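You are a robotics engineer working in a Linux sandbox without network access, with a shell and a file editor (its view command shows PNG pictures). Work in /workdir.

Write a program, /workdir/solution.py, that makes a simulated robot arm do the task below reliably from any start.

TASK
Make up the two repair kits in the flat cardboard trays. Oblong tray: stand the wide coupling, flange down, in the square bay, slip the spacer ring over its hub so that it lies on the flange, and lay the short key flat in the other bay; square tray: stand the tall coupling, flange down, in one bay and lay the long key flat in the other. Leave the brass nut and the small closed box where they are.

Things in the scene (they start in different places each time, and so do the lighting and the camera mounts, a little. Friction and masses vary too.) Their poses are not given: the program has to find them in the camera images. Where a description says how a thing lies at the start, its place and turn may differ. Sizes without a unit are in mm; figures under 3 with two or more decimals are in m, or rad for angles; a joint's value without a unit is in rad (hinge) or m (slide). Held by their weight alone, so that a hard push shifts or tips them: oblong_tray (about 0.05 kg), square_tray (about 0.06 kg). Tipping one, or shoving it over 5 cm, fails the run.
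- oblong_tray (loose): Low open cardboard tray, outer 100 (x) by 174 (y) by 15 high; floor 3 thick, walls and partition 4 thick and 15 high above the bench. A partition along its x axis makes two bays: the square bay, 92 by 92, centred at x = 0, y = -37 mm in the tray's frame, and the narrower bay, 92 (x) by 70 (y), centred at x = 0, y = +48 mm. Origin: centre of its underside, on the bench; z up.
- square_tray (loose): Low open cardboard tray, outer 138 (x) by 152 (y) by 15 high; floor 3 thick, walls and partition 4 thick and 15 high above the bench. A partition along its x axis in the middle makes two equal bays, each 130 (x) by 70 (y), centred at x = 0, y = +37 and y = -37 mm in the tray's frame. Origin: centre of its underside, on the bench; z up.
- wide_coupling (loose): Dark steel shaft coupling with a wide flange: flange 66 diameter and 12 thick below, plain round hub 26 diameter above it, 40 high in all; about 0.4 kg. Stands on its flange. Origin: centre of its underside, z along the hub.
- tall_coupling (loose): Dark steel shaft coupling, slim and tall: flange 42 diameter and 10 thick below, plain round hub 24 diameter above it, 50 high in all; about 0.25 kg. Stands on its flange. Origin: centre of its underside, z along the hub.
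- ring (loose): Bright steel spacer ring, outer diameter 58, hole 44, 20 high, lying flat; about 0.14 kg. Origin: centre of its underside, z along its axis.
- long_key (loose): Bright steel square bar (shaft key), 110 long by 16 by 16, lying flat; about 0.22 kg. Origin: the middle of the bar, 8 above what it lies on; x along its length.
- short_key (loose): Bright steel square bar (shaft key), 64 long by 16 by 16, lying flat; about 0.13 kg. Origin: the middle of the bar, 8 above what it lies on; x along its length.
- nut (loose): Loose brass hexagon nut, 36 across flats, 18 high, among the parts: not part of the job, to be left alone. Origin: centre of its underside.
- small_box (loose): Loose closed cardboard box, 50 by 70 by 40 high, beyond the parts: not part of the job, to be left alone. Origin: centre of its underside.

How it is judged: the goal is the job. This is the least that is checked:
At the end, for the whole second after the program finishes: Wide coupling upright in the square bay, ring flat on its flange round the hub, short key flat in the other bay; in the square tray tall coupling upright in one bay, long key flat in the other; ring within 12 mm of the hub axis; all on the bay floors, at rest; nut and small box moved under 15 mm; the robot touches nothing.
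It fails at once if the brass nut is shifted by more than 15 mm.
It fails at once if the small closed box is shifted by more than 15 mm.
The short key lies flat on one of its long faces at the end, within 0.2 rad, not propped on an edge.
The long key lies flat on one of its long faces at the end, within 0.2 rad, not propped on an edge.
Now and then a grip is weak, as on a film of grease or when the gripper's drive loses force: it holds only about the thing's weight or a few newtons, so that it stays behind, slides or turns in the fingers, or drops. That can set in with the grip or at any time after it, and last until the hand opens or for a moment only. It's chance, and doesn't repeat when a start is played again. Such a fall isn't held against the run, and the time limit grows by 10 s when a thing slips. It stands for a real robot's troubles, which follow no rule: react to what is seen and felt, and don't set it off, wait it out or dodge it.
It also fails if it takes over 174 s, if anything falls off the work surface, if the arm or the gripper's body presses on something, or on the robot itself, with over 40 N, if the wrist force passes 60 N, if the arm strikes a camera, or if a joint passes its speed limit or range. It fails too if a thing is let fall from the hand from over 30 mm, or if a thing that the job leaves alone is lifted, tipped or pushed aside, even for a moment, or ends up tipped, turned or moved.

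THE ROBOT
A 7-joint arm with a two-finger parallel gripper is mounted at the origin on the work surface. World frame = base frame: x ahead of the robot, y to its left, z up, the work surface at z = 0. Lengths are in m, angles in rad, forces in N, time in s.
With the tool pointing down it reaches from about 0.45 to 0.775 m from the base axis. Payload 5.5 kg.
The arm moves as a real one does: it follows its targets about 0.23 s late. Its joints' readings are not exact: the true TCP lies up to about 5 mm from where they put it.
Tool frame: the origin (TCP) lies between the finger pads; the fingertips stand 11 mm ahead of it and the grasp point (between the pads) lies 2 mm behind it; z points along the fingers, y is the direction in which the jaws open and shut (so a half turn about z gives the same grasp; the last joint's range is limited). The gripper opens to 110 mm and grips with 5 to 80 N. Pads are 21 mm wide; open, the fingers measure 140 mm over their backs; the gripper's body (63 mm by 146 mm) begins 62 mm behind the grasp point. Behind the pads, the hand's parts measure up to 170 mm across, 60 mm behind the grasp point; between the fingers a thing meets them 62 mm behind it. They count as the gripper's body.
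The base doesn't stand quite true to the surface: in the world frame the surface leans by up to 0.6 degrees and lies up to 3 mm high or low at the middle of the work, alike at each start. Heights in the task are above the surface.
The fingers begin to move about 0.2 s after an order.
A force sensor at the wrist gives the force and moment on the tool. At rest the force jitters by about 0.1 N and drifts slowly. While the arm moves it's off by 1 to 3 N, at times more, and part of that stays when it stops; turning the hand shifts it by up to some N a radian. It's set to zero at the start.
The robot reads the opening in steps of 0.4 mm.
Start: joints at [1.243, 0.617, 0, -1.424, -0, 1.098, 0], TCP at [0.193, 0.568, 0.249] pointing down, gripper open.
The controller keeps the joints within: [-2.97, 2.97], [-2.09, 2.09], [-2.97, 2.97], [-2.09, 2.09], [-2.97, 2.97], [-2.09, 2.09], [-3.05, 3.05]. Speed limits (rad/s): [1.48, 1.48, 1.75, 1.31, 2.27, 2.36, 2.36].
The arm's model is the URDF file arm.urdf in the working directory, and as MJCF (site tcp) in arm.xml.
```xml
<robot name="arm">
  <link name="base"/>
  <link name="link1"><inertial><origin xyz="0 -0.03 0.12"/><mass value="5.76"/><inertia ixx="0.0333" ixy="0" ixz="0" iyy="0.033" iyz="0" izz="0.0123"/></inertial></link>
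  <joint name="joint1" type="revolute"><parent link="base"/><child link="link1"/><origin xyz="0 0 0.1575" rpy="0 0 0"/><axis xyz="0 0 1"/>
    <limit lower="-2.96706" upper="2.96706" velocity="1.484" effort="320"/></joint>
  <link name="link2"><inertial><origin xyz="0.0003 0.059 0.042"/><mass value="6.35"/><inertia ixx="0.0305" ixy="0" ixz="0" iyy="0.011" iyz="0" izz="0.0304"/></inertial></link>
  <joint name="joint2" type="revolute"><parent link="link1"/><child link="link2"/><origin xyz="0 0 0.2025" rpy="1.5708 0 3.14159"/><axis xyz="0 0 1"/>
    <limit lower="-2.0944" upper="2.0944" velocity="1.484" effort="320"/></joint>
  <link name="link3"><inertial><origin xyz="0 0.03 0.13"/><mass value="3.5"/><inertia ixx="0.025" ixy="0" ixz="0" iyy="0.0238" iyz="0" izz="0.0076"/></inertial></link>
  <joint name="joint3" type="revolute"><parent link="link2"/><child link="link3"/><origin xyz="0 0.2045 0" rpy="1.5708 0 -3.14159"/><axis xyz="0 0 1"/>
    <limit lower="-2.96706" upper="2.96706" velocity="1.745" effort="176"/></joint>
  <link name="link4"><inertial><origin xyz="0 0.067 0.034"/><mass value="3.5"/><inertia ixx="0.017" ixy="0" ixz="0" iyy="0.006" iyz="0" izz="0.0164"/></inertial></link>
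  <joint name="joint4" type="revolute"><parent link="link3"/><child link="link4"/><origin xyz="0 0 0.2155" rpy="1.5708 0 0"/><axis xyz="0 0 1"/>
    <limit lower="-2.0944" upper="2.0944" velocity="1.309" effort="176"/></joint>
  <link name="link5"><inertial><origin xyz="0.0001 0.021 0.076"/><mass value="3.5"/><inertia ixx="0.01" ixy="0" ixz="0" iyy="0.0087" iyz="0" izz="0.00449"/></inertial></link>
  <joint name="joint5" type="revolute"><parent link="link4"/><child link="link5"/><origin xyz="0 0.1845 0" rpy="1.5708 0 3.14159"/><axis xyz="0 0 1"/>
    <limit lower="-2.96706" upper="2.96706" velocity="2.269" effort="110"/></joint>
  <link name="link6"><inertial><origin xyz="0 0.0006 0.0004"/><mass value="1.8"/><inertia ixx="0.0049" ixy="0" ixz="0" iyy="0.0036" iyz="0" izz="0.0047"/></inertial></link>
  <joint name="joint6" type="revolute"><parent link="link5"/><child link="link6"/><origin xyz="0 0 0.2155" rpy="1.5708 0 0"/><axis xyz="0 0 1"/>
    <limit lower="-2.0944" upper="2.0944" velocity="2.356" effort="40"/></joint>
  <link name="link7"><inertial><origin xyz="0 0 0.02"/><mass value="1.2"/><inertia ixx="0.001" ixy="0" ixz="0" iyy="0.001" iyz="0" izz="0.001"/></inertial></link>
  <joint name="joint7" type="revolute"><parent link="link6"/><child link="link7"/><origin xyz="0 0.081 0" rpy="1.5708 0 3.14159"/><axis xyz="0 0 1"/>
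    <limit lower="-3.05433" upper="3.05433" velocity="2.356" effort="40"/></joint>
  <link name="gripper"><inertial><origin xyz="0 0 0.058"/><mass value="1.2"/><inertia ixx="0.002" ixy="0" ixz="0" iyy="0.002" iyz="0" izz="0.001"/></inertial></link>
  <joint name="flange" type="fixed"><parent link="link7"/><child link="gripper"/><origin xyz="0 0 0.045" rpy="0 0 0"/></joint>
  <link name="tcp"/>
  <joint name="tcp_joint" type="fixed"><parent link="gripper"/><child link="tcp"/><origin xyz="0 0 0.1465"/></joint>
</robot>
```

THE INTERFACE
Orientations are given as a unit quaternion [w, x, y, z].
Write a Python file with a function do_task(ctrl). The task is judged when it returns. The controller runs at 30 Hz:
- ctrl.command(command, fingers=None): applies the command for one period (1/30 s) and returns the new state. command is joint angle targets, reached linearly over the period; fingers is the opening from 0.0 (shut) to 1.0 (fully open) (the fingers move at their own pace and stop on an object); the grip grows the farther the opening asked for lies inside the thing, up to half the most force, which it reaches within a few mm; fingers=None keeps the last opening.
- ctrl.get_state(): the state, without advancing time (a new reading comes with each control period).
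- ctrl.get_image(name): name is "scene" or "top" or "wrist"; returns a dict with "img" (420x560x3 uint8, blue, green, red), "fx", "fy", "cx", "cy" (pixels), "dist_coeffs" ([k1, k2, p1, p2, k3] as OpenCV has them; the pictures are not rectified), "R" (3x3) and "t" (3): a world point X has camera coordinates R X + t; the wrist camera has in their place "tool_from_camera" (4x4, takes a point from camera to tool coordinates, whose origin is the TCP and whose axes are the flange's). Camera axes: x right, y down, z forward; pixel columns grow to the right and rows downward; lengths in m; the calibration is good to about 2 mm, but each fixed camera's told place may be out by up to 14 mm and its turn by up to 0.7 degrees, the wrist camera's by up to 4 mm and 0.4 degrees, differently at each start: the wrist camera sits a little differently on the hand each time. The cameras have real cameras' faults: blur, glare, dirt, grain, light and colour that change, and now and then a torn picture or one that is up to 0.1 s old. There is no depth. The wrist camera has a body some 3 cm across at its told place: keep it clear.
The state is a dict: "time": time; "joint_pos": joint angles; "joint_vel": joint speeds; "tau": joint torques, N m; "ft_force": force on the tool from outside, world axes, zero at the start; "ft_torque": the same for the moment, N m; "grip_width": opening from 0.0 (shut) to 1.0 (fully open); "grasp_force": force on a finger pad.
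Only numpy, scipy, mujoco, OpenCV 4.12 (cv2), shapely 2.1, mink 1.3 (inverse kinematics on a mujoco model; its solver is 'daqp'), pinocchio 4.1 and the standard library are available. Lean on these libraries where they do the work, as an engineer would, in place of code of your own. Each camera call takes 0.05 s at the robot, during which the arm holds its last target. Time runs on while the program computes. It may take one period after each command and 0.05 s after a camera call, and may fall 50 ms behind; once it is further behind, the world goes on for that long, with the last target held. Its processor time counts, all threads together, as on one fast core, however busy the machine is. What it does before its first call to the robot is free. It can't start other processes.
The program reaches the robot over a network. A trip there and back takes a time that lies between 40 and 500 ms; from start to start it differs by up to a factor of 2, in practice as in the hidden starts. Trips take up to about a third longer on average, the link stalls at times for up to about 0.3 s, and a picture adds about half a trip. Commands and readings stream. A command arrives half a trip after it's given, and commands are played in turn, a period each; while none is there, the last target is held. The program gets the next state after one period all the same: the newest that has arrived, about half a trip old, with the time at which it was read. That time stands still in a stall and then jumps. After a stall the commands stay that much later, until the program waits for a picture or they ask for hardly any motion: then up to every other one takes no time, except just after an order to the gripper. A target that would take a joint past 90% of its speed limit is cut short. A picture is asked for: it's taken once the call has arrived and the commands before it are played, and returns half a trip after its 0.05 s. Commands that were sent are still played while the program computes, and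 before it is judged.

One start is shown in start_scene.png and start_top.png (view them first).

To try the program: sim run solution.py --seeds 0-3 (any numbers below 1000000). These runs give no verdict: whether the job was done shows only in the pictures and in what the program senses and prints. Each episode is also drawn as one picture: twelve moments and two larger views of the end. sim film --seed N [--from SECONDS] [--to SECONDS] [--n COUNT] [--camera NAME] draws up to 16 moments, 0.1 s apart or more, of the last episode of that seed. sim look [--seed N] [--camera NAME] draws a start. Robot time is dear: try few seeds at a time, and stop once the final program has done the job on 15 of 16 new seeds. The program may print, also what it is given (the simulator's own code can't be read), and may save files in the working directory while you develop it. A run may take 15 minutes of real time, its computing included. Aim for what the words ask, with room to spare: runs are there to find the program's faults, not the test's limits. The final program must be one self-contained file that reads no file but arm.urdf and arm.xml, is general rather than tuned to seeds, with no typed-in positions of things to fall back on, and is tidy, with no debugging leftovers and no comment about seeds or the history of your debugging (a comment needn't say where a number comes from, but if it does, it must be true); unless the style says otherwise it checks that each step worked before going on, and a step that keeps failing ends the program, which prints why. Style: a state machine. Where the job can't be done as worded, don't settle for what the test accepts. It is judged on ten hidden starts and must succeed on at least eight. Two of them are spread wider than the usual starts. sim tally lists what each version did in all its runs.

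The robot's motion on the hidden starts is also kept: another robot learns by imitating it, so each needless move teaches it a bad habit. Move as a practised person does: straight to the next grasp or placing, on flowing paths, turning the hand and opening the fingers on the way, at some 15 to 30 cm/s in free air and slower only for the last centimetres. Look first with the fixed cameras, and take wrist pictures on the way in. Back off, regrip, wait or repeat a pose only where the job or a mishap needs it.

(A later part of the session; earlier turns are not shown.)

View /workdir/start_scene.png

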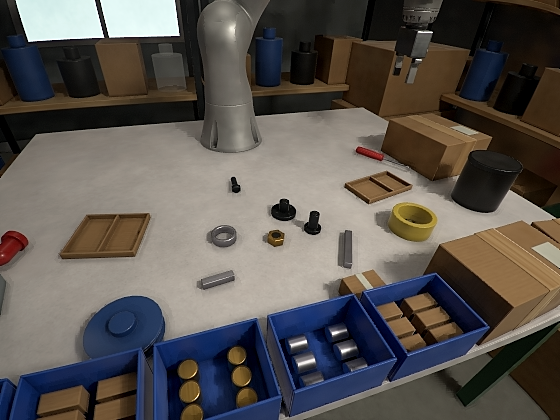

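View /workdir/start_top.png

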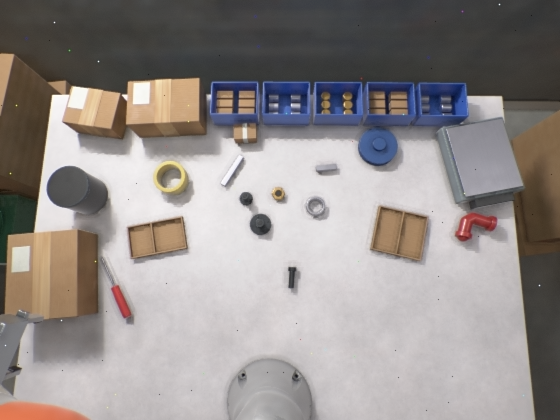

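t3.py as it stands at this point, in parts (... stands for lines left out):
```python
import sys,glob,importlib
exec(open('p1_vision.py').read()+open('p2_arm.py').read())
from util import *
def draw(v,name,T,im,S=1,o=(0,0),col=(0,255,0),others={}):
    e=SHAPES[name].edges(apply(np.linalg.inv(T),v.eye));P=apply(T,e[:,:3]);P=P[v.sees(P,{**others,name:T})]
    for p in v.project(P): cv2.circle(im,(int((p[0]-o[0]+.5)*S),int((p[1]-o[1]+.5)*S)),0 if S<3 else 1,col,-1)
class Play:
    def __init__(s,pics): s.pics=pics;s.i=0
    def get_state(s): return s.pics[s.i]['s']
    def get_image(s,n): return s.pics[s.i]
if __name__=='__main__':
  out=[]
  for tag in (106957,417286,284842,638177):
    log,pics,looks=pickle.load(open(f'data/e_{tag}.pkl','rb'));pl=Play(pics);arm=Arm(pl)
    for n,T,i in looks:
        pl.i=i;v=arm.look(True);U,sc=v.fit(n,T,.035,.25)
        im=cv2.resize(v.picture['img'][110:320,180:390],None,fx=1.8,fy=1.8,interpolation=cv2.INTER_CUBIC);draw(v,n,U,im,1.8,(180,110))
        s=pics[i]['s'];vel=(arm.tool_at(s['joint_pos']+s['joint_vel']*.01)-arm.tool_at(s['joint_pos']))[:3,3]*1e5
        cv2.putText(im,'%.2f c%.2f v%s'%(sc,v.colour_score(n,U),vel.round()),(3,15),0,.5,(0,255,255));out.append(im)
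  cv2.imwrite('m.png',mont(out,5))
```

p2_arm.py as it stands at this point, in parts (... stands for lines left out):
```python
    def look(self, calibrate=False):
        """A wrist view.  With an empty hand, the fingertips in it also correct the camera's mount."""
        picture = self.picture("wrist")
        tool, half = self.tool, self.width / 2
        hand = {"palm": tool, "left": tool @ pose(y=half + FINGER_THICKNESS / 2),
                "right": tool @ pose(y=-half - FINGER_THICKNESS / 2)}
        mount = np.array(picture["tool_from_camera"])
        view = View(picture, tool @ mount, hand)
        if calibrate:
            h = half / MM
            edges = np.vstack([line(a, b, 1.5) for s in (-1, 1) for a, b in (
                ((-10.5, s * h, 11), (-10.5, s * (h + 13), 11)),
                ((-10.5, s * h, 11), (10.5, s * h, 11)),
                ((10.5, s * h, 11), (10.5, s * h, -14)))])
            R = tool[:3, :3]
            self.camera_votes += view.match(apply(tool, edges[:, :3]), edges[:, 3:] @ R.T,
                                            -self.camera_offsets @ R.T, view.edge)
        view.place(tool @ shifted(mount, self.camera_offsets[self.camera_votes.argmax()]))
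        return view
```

```bash
cd /workdir; python - <<'E'
s=open('p1_vision.py').read()
s=s.replace("from scipy.spatial","from scipy.optimize import least_squares\nfrom scipy.spatial")
# weights as a seventh column
s=s.replace('''def line(a, b, step=4.0):
    """Edge samples from a to b: rows of point and tangent, the tangent one sample long."""''','''def line(a, b, step=4.0, weight=1.0):
    """Edge samples from a to b: rows of point, tangent (one sample long) and weight."""''')
s=s.replace("    return np.hstack([a + along * (b - a), np.tile((b - a) / n, (n, 1))]) * MM\n","    return np.c_[(a + along * (b - a)) * MM, np.tile((b - a) / n * MM, (n, 1)), np.full(n, weight)]\n")
s=s.replace("    return np.c_[radius * c, radius * s, np.full(n, z), -length * s, length * c, 0 * a] * MM\n","    rows = np.c_[radius * c, radius * s, np.full(n, z), -length * s, length * c, 0 * a]\n    return np.c_[rows * MM, np.full(n, weight)]\n").replace("def circle(radius, z):","def circle(radius, z, weight=1.0):")
s=s.replace("def loop(corners, z, step=4.0):","def loop(corners, z, step=4.0, weight=1.0):").replace("line((*a, z), (*b, z), step)","line((*a, z), (*b, z), step, weight)")
s=s.replace("""    outline: np.ndarray             # the edges that mark it out from above
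    other_edges: np.ndarray
""","""    fixed_edges: list               # edge samples; a negative weight marks where no edge belongs
""").replace("parts = [self.outline, self.other_edges]","parts = list(self.fixed_edges)")
a=s.index('def tray_shape');b=s.index('def footprint')
s=s[:a]+'''def tray_shape(width, length, partition):
    x, y = width / 2, length / 2
    outer = rectangle(-x, x, -y, y)
    bays = [rectangle(4 - x, x - 4, 4 - y, partition - 2), rectangle(4 - x, x - 4, partition + 2, y - 4)]
    walls = [(-x, 4 - x, -y, y), (x - 4, x, -y, y), (-x, x, -y, 4 - y), (-x, x, y - 4, y),
             (-x, x, partition - 2, partition + 2)]
    return Shape("card", WALL, shapely.Polygon(outer * MM),
                 [loop(outer, 15, 8), loop(outer, 0, 8)] + [loop(bay, 15, 8) for bay in bays],
                 loop(outer * 0.9, 15, 6)[:, :3],
                 box_geom(-x, x, -y, y, 0, 3) + "".join(box_geom(*w, 0, 15) for w in walls),
                 2 * np.pi if partition else np.pi)


def coupling_shape(flange, thickness, hub, height):
    r, h = flange / 2, hub / 2
    return Shape("dark", height * MM, disc(r), [circle(r, thickness), circle(r, 0), circle(h, height)],
                 np.vstack([circle(0.75 * r, thickness), circle(0.5 * h, height)])[:, :3],
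                 cylinder_geom(r, 0, thickness) + cylinder_geom(h, thickness, height),
                 cylinders=((r, 0, thickness), (h, thickness, height)))


def ring_shape():
    staves = "".join(box_geom(22, 28.7, -4.5, 4.5, 0, 20, a) for a in np.arange(20) * np.pi / 10)
    return Shape("steel", 20 * MM, disc(29), [circle(29, 20), circle(22, 20), circle(29, 0, 0.6), circle(22, 0, 0.6)],
                 circle(25.5, 20)[:, :3], staves, cylinders=((29, 0, 20),))


def key_shape(length):
    x = length / 2
    edges = []
    for s in (-1, 1):
        for z, weight in ((16, 1.0), (0, 0.6)):
            edges += [line((-x, 8 * s, z), (x, 8 * s, z), 5, weight),
                      line((s * x, -7, z), (s * x, 7, z), 3, weight * length / 36)]
        edges += [line((s * (x - 6), -6, 16), (s * (x - 6), 6, 16), 4, -0.5)]
        edges += [line((s * (x + 3), y, 16), (s * (x + 11), y, 16), 4, -0.7) for y in (-8, 8)]
    edges += [line((-x, 0, 16), (x, 0, 16), 6, -0.5)]
    return Shape("steel", 16 * MM, shapely.Polygon(rectangle(-x, x, -8, 8) * MM), edges,
                 loop(rectangle(5 - x, x - 5, -3, 3), 16)[:, :3], box_geom(-x, x, -8, 8, 0, 16), np.pi)


def nut_shape():
    a = np.arange(6) * np.pi / 3
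    corners = 36 / np.sqrt(3) * np.c_[np.cos(a), np.sin(a)]
    return Shape("brass", 18 * MM, disc(21), [loop(corners, 18), loop(corners, 0), circle(10, 18)],
                 circle(14.5, 18)[:, :3], cylinder_geom(19, 0, 18), np.pi / 3)


SHAPES = {
    "oblong_tray": tray_shape(100, 174, 11),
    "square_tray": tray_shape(138, 152, 0),
    "wide_coupling": coupling_shape(66, 12, 26, 40),
    "nut": nut_shape(),
    "tall_coupling": coupling_shape(42, 10, 24, 50),
    "ring": ring_shape(),
    "long_key": key_shape(110),
    "short_key": key_shape(64),
}
TRAYS = ("oblong_tray", "square_tray")


def hand_edges(width):
    """Edge samples of the palm and the fingers, in the tool frame."""
    palm = rectangle(-31.5, 31.5, -73, 73)
    edges = [loop(palm, -64, 8)] + [line((*c, -64), (*c, -125), 8) for c in palm]
    for s in (-1, 1):
        finger = rectangle(-10.5, 10.5, s * width / MM / 2, s * (width / MM / 2 + 14.5))
        edges += [loop(finger, 11, 4, 2.0)] + [line((*c, 11), (*c, -45), 6) for c in finger]
    return np.vstack(edges)


def hand_parts(tool, width):
    offset = (width + FINGER_THICKNESS) / 2
    return {"palm": tool, "left": tool @ pose(y=offset), "right": tool @ pose(y=-offset)}


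'''+s[b:]
s=s.replace('box_geom(-33, 33, -85, 85, -140, -61)','box_geom(-31.5, 31.5, -73, 73, -140, -64)').replace('box_geom(-12, 12, -9.5, 9.5, -64, 12.5)','box_geom(-10.5, 10.5, -7.5, 7.5, -64, 11)')
a=s.index('    def match');b=s.index('    def colour_score')
s=s[:a]+'''    def match(self, edges, T, offsets, soft=False):
        """The mean evidence for edge samples put at T, for each of many small offsets."""
        points = apply(T, edges[:, :3])
        nudged = self.project(np.stack([points, points + edges[:, 3:6] @ T[:3, :3].T,
                                        *(points + MM * np.eye(3)[:, None])]))
        uv, along, slopes = nudged[0], nudged[1] - nudged[0], (nudged[2:] - nudged[0]) / MM
        length = np.linalg.norm(along, axis=1) + 1e-9
        du, dv = along.T / length
        share = length * edges[:, 6]
        weights = np.c_[dv * dv - du * du, -2 * du * dv] * (share / (share[share > 0].sum() + 1e-9))[:, None]
        moved = uv.ravel().astype("f4") + offsets.astype("f4") @ slopes.reshape(3, -1).astype("f4")
        found = sample(self.soft_edge if soft else self.edge, moved.reshape(len(offsets), -1, 2))
        return found.reshape(len(offsets), -1) @ weights.ravel().astype("f4")

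    def seen_edges(self, name, T, others=None):
        """A thing's edge samples in sight, and their share of those the thing itself leaves in sight."""
        edges = SHAPES[name].edges(apply(np.linalg.inv(T), self.eye))
        points = apply(T, edges[:, :3])
        if self.in_frame(self.project(points)).mean() < 0.2:
            return edges[:0], 0.0
        seen = self.sees(points, {**(others or {}), name: T})
        return edges[seen], min(1.0, seen.mean() / 0.6)

'''+s[b:]
s=s.replace('''

class Plan:''','''

def fit(sources, name, T, reach, swing=0.1, others=None):
    """Fit a thing to several views at once, within reach (sideways) and swing (yaw) of T.

    Each source is a view, its weight and the offset from T's frame to its own.
    Returns the pose and the weighted mean of the views' edge evidence.
    """
    shape, used = SHAPES[name], []
    for view, weight, offset in sources:
        edges, share = view.seen_edges(name, shifted(T, offset),
                                       {n: shifted(P, offset) for n, P in (others or {}).items()})
        if share > 0.3:
            used.append((view, weight * share, offset, edges))
    if not used:
        return T, 0.0
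    radius = np.abs(shape.footprint.bounds).max()
    for step, soft in ((2 * MM, True), (0.6 * MM, False)):
        yaws = steps(swing, 1.3 * step / radius) if shape.symmetry else [0.0]
        offsets = grid(steps(reach, step), steps(reach, step), [0.0])
        poses = [turned(T, (0, 0, a)) for a in yaws]
        scores = sum(weight * np.array([view.match(edges, shifted(P, offset), offsets, soft) for P in poses])
                     for view, weight, offset, edges in used)
        i, j = np.unravel_index(scores.argmax(), scores.shape)
        T, reach, swing = shifted(poses[i], offsets[j]), 1.5 * step, step / radius
    return T, float(scores[i, j]) / sum(source[1] for source in used)


class Plan:''')
a=s.index('def survey')
s=s[:a]+'''def bench_height(xy):
    """The bench in the arm's frame: a plane through touches with the fingertips."""
    return 2.1 * MM - 0.0035 * (xy[0] - 0.45) - 0.0048 * xy[1]


def in_place(*views):
    return [(view, 1.0, np.zeros(3)) for view in views]


class Bench:
    """Where things are.

    The fixed cameras make a map, in the top camera's idea of the world with the bench at z = 0.
    Sightings with the wrist camera, and of the hand, tie the map to the frame the arm moves in.
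    """

    def __init__(self, top, scene):
        self.top, self.scene = top, scene
        self.mapped = {}        # map poses of the things that are still as the fixed views show them
        self.spares = {}        # the next likeliest map poses
        self.known = {}         # arm-frame poses of the things that have been put down since
        self.ties = []          # place, offset from map to arm there, and its error
        self.wrist_views = []   # each with the things that have not moved since
        self.plans, taken, landmarks = [Plan(top)], shapely.Polygon(), []
        for name in SHAPES:
            rated = []
            for T, fill in candidates(self.plans, name, 3, taken):
                if len(self.plans) == 1:
                    T, first = fit(in_place(top), name, T, 10 * MM, 0.12)
                    U, second = fit(in_place(scene), name, T, 44 * MM, 0.03)
                    rated.append((fill * first * second, T, U))
                else:
                    T, score = fit(in_place(top, scene), name, T, 12 * MM, 0.15)
                    stray = np.linalg.norm((T - self.mapped["wide_coupling"])[:2, 3])
                    rated.append((fill * score / (1 + (stray / 0.45) ** 4), T, T))
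            if not rated:
                continue
            rated.sort(key=lambda r: -r[0])
            _, T, U = rated[0]
            if name == "oblong_tray":
                if top.partition_evidence(T) + scene.partition_evidence(U) < 0:
                    T, U = turned(T, (0, 0, np.pi)), turned(U, (0, 0, np.pi))
                T, U = (fit(in_place(v), name, P, 4 * MM, 0.03)[0] for v, P in ((top, T), (scene, U)))
            self.mapped[name], self.spares[name] = T, [r[1] for r in rated[1:]]
            taken = taken | footprint(name, T).buffer(12 * MM)
            landmarks.append((T[:3, 3], U[:3, 3]))
            if name == "wide_coupling":
                self.align_scene(*np.array(landmarks).transpose(1, 0, 2))
                self.plans.append(Plan(scene))
        self.clutter = self.plans[0].clutter(taken.buffer(6 * MM))

    def align_scene(self, true, seen):
        """Correct the scene camera's pose so that it sees points where the top camera does."""
        scene, lift = self.scene, np.array([0, 0, 10 * MM])
        told, pixels = np.linalg.inv(scene.camera_from_world), scene.project(seen + lift)

        def residuals(x):
            scene.place(shifted(turned(told, x[:3]), x[3:]))
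            return np.r_[(scene.project(true + lift) - pixels).ravel() / 0.4, x[:3] / 0.008, x[3:] / (12 * MM)]

        residuals(least_squares(residuals, np.zeros(6), x_scale=0.01).x)

    def tie(self, xy):
        """The offset from the map to the arm's frame at a place, and its error (a Gaussian process)."""
        places = np.array([xy[:2]] + [t[0] for t in self.ties]) - (0.55, 0.0)
        apart = np.linalg.norm(places[:, None] - places, axis=2)
        K = (13 * MM) ** 2 + 0.01 ** 2 * places @ places.T + (2 * MM) ** 2 * np.exp(-(apart / 0.2) ** 2)
        gain = np.linalg.solve(K[1:, 1:] + np.diag([t[2] ** 2 for t in self.ties]), K[1:, 0])
        offset = gain @ np.reshape([t[1] for t in self.ties], (-1, 2))
        return np.r_[offset, bench_height(xy)], np.sqrt(K[0, 0] - gain @ K[1:, 0])

    def to_arm(self, T):
        return shifted(T, self.tie(T[:2, 3])[0])

    def to_map(self, T):
        return shifted(T, -self.tie(T[:2, 3])[0])

    @property
    def poses(self):
        return {**{name: self.to_arm(T) for name, T in self.mapped.items()}, **self.known}

    def find_shift(self, evidence, error):
        """The sideways shift with the most evidence, given the error of the present guess."""
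        shift, reach = np.zeros(3), min(3 * error + 3 * MM, 44 * MM)
        for step, soft in ((2 * MM, True), (0.5 * MM, False)):
            offsets = shift + grid(steps(reach, step), steps(reach, step), [0.0])
            score = evidence(offsets, soft)
            best = np.argmax(score - 0.01 * (offsets ** 2).sum(1) / (error + 2 * MM) ** 2)
            shift, reach = offsets[best], 1.5 * step
        return shift, float(score[best])

    def add_wrist_view(self, view, xy):
        """Tie the map to a wrist view of the things near a place.  Returns the evidence found."""
        sightings = []
        for name, T in self.mapped.items():
            T = self.to_arm(T)
            weight = (2.0 if name in TRAYS else 1.0) / (1 + (np.linalg.norm(T[:2, 3] - xy) / 0.15) ** 2)
            edges, share = view.seen_edges(name, T) if weight > 0.2 else (None, 0.0)
            if share > 0.3:
                sightings.append((edges, T, weight * share))
        self.wrist_views.append((view, set(self.poses)))
        if not sightings:
            return 0.0
        place = np.average([T[:2, 3] for _, T, _ in sightings], axis=0, weights=[s[2] for s in sightings])
        offset, error = self.tie(place)
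        shift, score = self.find_shift(
            lambda offsets, soft: sum(w * view.match(e, T, offsets, soft) for e, T, w in sightings), error)
        if score > 0.15:
            self.ties.append((place, (offset + shift)[:2], 1 * MM + 0.5 * MM / score))
        return score

    def add_hand_view(self, picture, tool, width):
        """Tie the map to the hand as the scene camera sees it."""
        view, T = View(picture, np.linalg.inv(self.scene.camera_from_world)), self.to_map(tool)
        edges = hand_edges(width)
        edges = edges[view.sees(apply(T, edges[:, :3]), hand_parts(T, width))]
        if len(edges) < 30:
            return None,0
        offset, error = self.tie(tool[:2, 3])
        shift, score = self.find_shift(lambda offsets, soft: 2 * view.match(edges, T, offsets, soft), error)
        if score > 0.4:
            self.ties.append((tool[:2, 3], (offset - shift)[:2], 3 * MM))
        return (offset - shift)[:2], score

    def locate(self, name, reach, swing=0.1, others=None):
        """Fit a thing in all the views that still show it as it is, the newest counting most."""
        T = self.poses[name]
        views = [view for view, unmoved in self.wrist_views if name in unmoved
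                 and np.linalg.norm(view.eye[:2] - T[:2, 3]) < 0.25][-3:]
        sources = [(view, 2.0 if view is views[-1] else 0.7, np.zeros(3)) for view in views]
        if name in self.mapped:
            sources += [(view, 1.0, -self.tie(T[:2, 3])[0]) for view in (self.top, self.scene)]
        return fit(sources, name, T, reach, swing, others)
'''
open('p1_vision.py','w').write(s)
s=open('p2_arm.py').read()
s=s.replace('''        tool, half = self.tool, self.width / 2
        hand = {"palm": tool, "left": tool @ pose(y=half + FINGER_THICKNESS / 2),
                "right": tool @ pose(y=-half - FINGER_THICKNESS / 2)}
        mount = np.array(picture["tool_from_camera"])
        view = View(picture, tool @ mount, hand)
''','''        tool, mount = self.tool, np.array(picture["tool_from_camera"])
        view = View(picture, tool @ mount, hand_parts(tool, self.width))
''').replace("h = half / MM","h = self.width / 2 / MM").replace('''            R = tool[:3, :3]
            self.camera_votes += view.match(apply(tool, edges[:, :3]), edges[:, 3:] @ R.T,
                                            -self.camera_offsets @ R.T, view.edge)
''','''            self.camera_votes += view.match(edges, tool, -self.camera_offsets @ tool[:3, :3].T)
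''')
open('p2_arm.py','w').write(s)
s=open('t3.py').read()
s=s[:s.index("if __name__")]+'''if __name__=='__main__':
  import time;out=[];o2=[];np.set_printoptions(suppress=True,precision=1,linewidth=200)
  for tag in (298571,283994,215384,538761,106957,417286,284842,638177):
    log,pics,looks=pickle.load(open(f'data/e_{tag}.pkl','rb'));pl=Play(pics);arm=Arm(pl)
    t0=time.process_time();B=Bench(fixed_view(pics[0]),fixed_view(pics[1]));print(tag,'%.2f'%(time.process_time()-t0))
    for n,T,i in looks:
        pl.i=i;t0=time.process_time();v=arm.look(True);h=None
        if i+1<len(pics) and pics[i+1]['name']=='scene':
            s=pics[i+1]['s'];k=len(B.ties);tool=arm.tool_at(s['joint_pos']);h=B.add_hand_view(pics[i+1],tool,s['grip_width']*.11)
            if len(o2)<24 and len(o2)%6<6 and n in('wide_coupling','oblong_tray','short_key','square_tray'):
                Tm=shifted(tool,-np.r_[h[0],bench_height(tool[:2,3])]);e=hand_edges(s['grip_width']*.11);P=apply(Tm,e[:,:3]);P=P[B.scene.sees(P,hand_parts(Tm,s['grip_width']*.11))];uv=B.scene.project(P);o=(uv.mean(0)-60).astype(int).clip(0)
                im=cv2.resize(pics[i+1]['img'][o[1]:o[1]+120,o[0]:o[0]+120],None,fx=3.5,fy=3.5,interpolation=cv2.INTER_CUBIC)
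                for p in uv: cv2.circle(im,tuple(((p-o+.5)*3.5).astype(int)),1,(0,255,0),-1)
                o2.append(im)
            del B.ties[k:]
        t0=time.process_time();k=len(B.ties);sc=B.add_wrist_view(v,B.poses[n][:2,3]);P=B.poses[n];U,s2=B.locate(n,.012 if 'tray' not in n else .005,.12 if 'tray' not in n else .03);dt=time.process_time()-t0
        W,s3=fit(in_place(v),n,U,.006,.03)
        print(' %14s reg %.2f'%(n,sc),B.ties[-1][1]*1e3 if len(B.ties)>k else None,'hand',h and (h[0]*1e3,round(h[1],2)),'moved',(U-P)[:2,3]*1e3,'%.2f'%s2,'wristonly',(W-U)[:2,3]*1e3,'%.2f'%s3,'cam',arm.camera_offsets[arm.camera_votes.argmax()]*1e3,'t%.2f'%dt)
        im=v.picture['img'];im=(255*(im/np.percentile(im,99.5)).clip(0,1)**.5).astype('u1')
        im=cv2.resize(im[120:300,190:370],None,fx=1.5,fy=1.5,interpolation=cv2.INTER_CUBIC);draw(v,n,U,im,1.5,(190,120));out.append(im)
  cv2.imwrite('m.png',mont(out,7));cv2.imwrite('m2.png',mont(o2,4))
'''
s=s.replace("P=apply(T,e[:,:3]);P=P[v.sees","P=apply(T,e[e[:,6]>0,:3]);P=P[v.sees")
open('t3.py','w').write(s)
E
python t3.py
```

View /workdir/m.png

View /workdir/m2.png

```text
298571 1.71
  wide_coupling reg 1.19 [-7.5 -3. ] hand (array([ 6.5, -3.5]), 0.45) moved [-1.8  0. ] 0.40 wristonly [ 3.4 -2.6] 0.39 cam [-1.5  1.   1.5] t0.06
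    oblong_tray reg 0.90 [-8.3  0.1] hand (array([-6.8, -3.4]), 0.33) moved [-0.4  0.4] 0.47 wristonly [ 2.8 -1.4] 0.47 cam [-1.5  1.   1.5] t0.05
           ring reg 0.80 [-4.8 -3.2] hand (array([ 2.2, -2.2]), 0.63) moved [ 0.6 -0.6] 0.35 wristonly [0. 0.] 0.39 cam [-1.5  1.   1.5] t0.03
      short_key reg 0.63 [-4.1 -5.8] hand (array([ 2.4, -3. ]), 0.63) moved [-0.2 -1.8] 0.34 wristonly [-2.8  0.8] 0.48 cam [-1.5  1.   1.5] t0.05
  tall_coupling reg 0.45 [-5.2  1.1] hand (array([-7.2, -1.3]), 0.41) moved [ 0.  -0.6] 0.35 wristonly [ 0.  -0.6] 0.34 cam [-1.5  1.   1.5] t0.03
    square_tray reg 1.02 [-6.8 -9.9] hand (array([-2.8, -2.6]), 0.42) moved [0.  1.4] 0.47 wristonly [-0.6  0.6] 0.45 cam [-1.5  1.   1.5] t0.06
       long_key reg 1.15 [-4.9 -2.7] hand (array([-5.9, -9.3]), 0.42) moved [0.6 0.6] 0.35 wristonly [ 0.  -0.6] 0.44 cam [-1.5  1.   1.5] t0.06
283994 1.95
  wide_coupling reg 0.33 [  4.5 -10.5] hand (array([ 10.5, -10. ]), 0.44) moved [0.8 0. ] 0.33 wristonly [0.8 0.8] 0.18 cam [ 1.  -0.5  1. ] t0.05
    oblong_tray reg 0.39 [  8.1 -16.5] hand (array([  5.1, -13.5]), 0.53) moved [ 0.  -0.6] 0.35 wristonly [-1.2 -7.8] 0.19 cam [ 1.  -0.5  0.5] t0.05
           ring reg 0.33 [  5.1 -10.2] hand (array([  6.5, -11.6]), 0.63) moved [-0.6  0. ] 0.23 wristonly [-0.4  0. ] 0.12 cam [ 1.  -0.5  0.5] t0.05
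      short_key reg 0.60 [  1.6 -12.1] hand (array([  4.3, -12.5]), 0.49) moved [2. 0.] 0.33 wristonly [0. 0.] 0.39 cam [ 1.  -0.5  0. ] t0.05
  tall_coupling reg 0.26 [ 7.  -9.1] hand (array([10.9, -8. ]), 0.43) moved [0.6 0. ] 0.25 wristonly [3.2 1.2] 0.16 cam [ 1.  -0.5  0. ] t0.03
    square_tray reg 0.60 [ 0. -7.] hand (array([ 9. , -6.4]), 0.44) moved [2.4 0. ] 0.43 wristonly [-1.4 -3.4] 0.32 cam [ 1.  -0.5 -0.5] t0.05
       long_key reg 0.46 [  2.  -13.9] hand (array([  5., -13.]), 0.43) moved [-0.6 -0.6] 0.32 wristonly [-0.6 -0.8] 0.38 cam [ 1.  -0.5 -0.5] t0.08
215384 1.91
  wide_coupling reg 0.48 [ -5.5 -10. ] hand (array([ 4.5, -8.5]), 0.58) moved [-1.2  0. ] 0.31 wristonly [ 3.2 -4. ] 0.11 cam [-2.   0.5  2. ] t0.06
    oblong_tray reg 0.54 [ -7.3 -12.2] hand (array([-2.3, -9.7]), 0.47) moved [0.8 0. ] 0.40 wristonly [ 0.  -0.6] 0.32 cam [-2.   0.5  2. ] t0.06
           ring reg 0.19 [ -0.1 -12.6] hand (array([ 7.7, -8.4]), 0.76) moved [0.2 0.4] 0.20 wristonly [-3.4 -5.4] 0.17 cam [-2.   0.5  2. ] t0.03
      short_key reg 0.49 [ 1.8 -1.2] hand (array([-0.1, -5.5]), 0.48) moved [1.2 2. ] 0.33 wristonly [0. 0.] 0.43 cam [-2.5  0.5  1. ] t0.05
  tall_coupling reg 0.29 [ 1.5 -9.9] hand (array([ 6.7, -8.3]), 0.47) moved [1.2 0. ] 0.19 wristonly [4.6 3.4] 0.06 cam [-2.5  0.5  1. ] t0.05
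    square_tray reg 0.44 [12.2  4. ] hand (array([-0.8, -4.5]), 0.37) moved [2.  1.2] 0.35 wristonly [0.2 0. ] 0.23 cam [-2.5  0.5  1. ] t0.05
       long_key reg 0.20 [-0.  -6.6] hand (array([-0.2, -7.3]), 0.37) moved [ 0.6 -0.8] 0.22 wristonly [-4.2  7.8] 0.16 cam [-2.5  0.5  1. ] t0.08
538761 1.93
  wide_coupling reg 0.77 [2.5 7. ] hand (array([12.5,  5. ]), 0.67) moved [ 0.  -0.6] 0.37 wristonly [0. 0.] 0.21 cam [0. 0. 0.] t0.06
    oblong_tray reg 0.83 [-2.1  4.3] hand (array([10.4,  4.3]), 0.44) moved [0. 0.] 0.45 wristonly [-0.6  0. ] 0.40 cam [ 0.  0. -1.] t0.05
           ring reg 1.11 [0.1 5.6] hand (array([9.7, 6.4]), 0.78) moved [0.6 0.8] 0.34 wristonly [0.  0.6] 0.36 cam [0.5 0.  0. ] t0.03
      short_key reg 0.54 [-0.4  9.3] hand (array([5.1, 6.3]), 0.43) moved [-0.6  0.6] 0.42 wristonly [0. 0.] 0.58 cam [ 0.  0. -1.] t0.05
  tall_coupling reg 0.35 [-0.8  1.5] hand (array([6. , 7.2]), 0.56) moved [0.2 1.2] 0.28 wristonly [6. 0.] 0.16 cam [ 0.  0. -1.] t0.04
    square_tray reg 0.41 [2.  8.5] hand (array([7.5, 7.7]), 0.28) moved [2.6 1.2] 0.34 wristonly [0.  0.4] 0.21 cam [ 0.  0. -1.] t0.05
       long_key reg 0.55 [0.1 4.7] hand (array([3.8, 7.1]), 0.46) moved [ 0.6 -0.8] 0.27 wristonly [ 0.6 -1.4] 0.29 cam [ 0.  0. -1.] t0.08
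106957 1.93
    square_tray reg 0.87 [ 11.5 -16. ] hand None moved [-1.2  0. ] 0.52 wristonly [0.6 0. ] 0.51 cam [-1.  -3.  -0.5] t0.06
  tall_coupling reg 0.43 [ 14.  -20.1] hand None moved [ 1.4 -2. ] 0.38 wristonly [0. 0.] 0.28 cam [-1.5 -3.  -0.5] t0.03
      short_key reg 0.56 [ 13.6 -16.7] hand None moved [0.6 1.2] 0.41 wristonly [0. 0.] 0.48 cam [-2. -3. -1.] t0.05
  wide_coupling reg 0.51 [ 16.  -20.7] hand None moved [ 0.8 -0.2] 0.29 wristonly [ 1.4 -2.6] 0.22 cam [-1.5 -2.5  0. ] t0.03
           ring reg 0.60 [  8.5 -18.8] hand None moved [-2.  0.] 0.26 wristonly [-0.2 -0.4] 0.28 cam [-1.5 -2.5  0. ] t0.05
       long_key reg 0.36 [ 12.6 -18.3] hand None moved [0.6 0.6] 0.29 wristonly [ 4.  -1.4] 0.34 cam [-1.5 -2.5  0. ] t0.08
    oblong_tray reg 0.21 [ 10.5 -28.5] hand None moved [-0.6 -0.8] 0.34 wristonly [ 1.2 -5. ] 0.12 cam [-1.5 -2.5  0. ] t0.05
417286 2.02
    oblong_tray reg 1.08 [-10.  -4.] hand None moved [0. 0.] 0.53 wristonly [0. 0.] 0.53 cam [-2.5  0.5 -0.5] t0.05
           ring reg 0.82 [-14.1  -6.2] hand None moved [6.  0.6] 0.29 wristonly [0. 0.] 0.45 cam [-2.5  0.5 -0.5] t0.05
  tall_coupling reg 0.50 [-10.4  -7.1] hand None moved [ 0.6 -0.6] 0.37 wristonly [ 1.4 -0.6] 0.38 cam [-2.5  0.5 -0.5] t0.03
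      short_key reg 1.04 [-14.7  -4.4] hand None moved [-0.6  0.6] 0.42 wristonly [0.  0.6] 0.48 cam [-2.5  0.5 -0.5] t0.05
  wide_coupling reg 0.61 [-10.2  -8.9] hand None moved [ 0.6 -0.6] 0.35 wristonly [ 0.6 -1.2] 0.41 cam [-2.5  0.5 -0.5] t0.05
       long_key reg 0.44 [-12.   -6.1] hand None moved [-0.2 -0.4] 0.35 wristonly [0.6 3.2] 0.40 cam [-2.5  0.5 -0.5] t0.08
    square_tray reg 0.94 [-15.3 -10. ] hand None moved [ 0.  -0.6] 0.50 wristonly [ 0.  -0.6] 0.56 cam [-2.5  0.5 -0.5] t0.06
284842 1.99
    square_tray reg 1.23 [ 3.  11.5] hand None moved [0. 0.] 0.58 wristonly [0. 0.] 0.65 cam [0.  0.  0.5] t0.05
  wide_coupling reg 0.80 [2.9 7.5] hand None moved [-1.2 -1.2] 0.41 wristonly [0. 0.] 0.34 cam [0.  0.  0.5] t0.03
  tall_coupling reg 0.45 [4.2 5.3] hand None moved [ 0.6 -0.6] 0.40 wristonly [0. 0.] 0.35 cam [0.  0.  0.5] t0.03
      short_key reg 0.95 [0.6 6.6] hand None moved [-0.6  0.6] 0.42 wristonly [0. 0.] 0.53 cam [0.  0.  0.5] t0.06
       long_key reg 0.64 [-0.5  8.7] hand None moved [-1.2 -0.6] 0.41 wristonly [0. 0.] 0.55 cam [0.  0.  0.5] t0.08
           ring reg 0.47 [-3.5  4.4] hand None moved [-0.4  1. ] 0.33 wristonly [ 2.6 -3.2] 0.37 cam [0.5 0.  1.5] t0.05
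    oblong_tray reg 1.17 [-0.8  9. ] hand None moved [0.  0.8] 0.46 wristonly [0. 0.] 0.52 cam [0.  0.  0.5] t0.08
638177 1.99
    oblong_tray reg 1.56 [10.5 -1. ] hand None moved [0. 0.] 0.57 wristonly [0. 0.] 0.60 cam [ 1.5  0.  -3. ] t0.08
  tall_coupling reg 0.55 [16.3  0. ] hand None moved [ 1.4 -1.2] 0.33 wristonly [3.8 1.2] 0.39 cam [ 1.5  0.5 -2. ] t0.04
  wide_coupling reg 1.16 [13.7 -2.5] hand None moved [0. 0.] 0.43 wristonly [ 0.8 -0.2] 0.36 cam [ 1.5  0.5 -2. ] t0.05
      short_key reg 1.08 [13.9 -4.2] hand None moved [-3.4 -1.4] 0.29 wristonly [ 0.6 -3.2] 0.49 cam [ 1.  0. -3.] t0.06
           ring reg 1.27 [10.6 -2.1] hand None moved [ 8.6 -0.6] 0.34 wristonly [0.  0.6] 0.41 cam [ 1.5  0.  -2.5] t0.05
       long_key reg 0.79 [11.9 -3.5] hand None moved [-1.4  0. ] 0.40 wristonly [0. 0.] 0.51 cam [ 1.5  0.  -2.5] t0.08
    square_tray reg 0.98 [11.6 -7.4] hand None moved [0. 0.] 0.48 wristonly [0. 0.] 0.52 cam [ 1.5  0.  -2.5] t0.08
```

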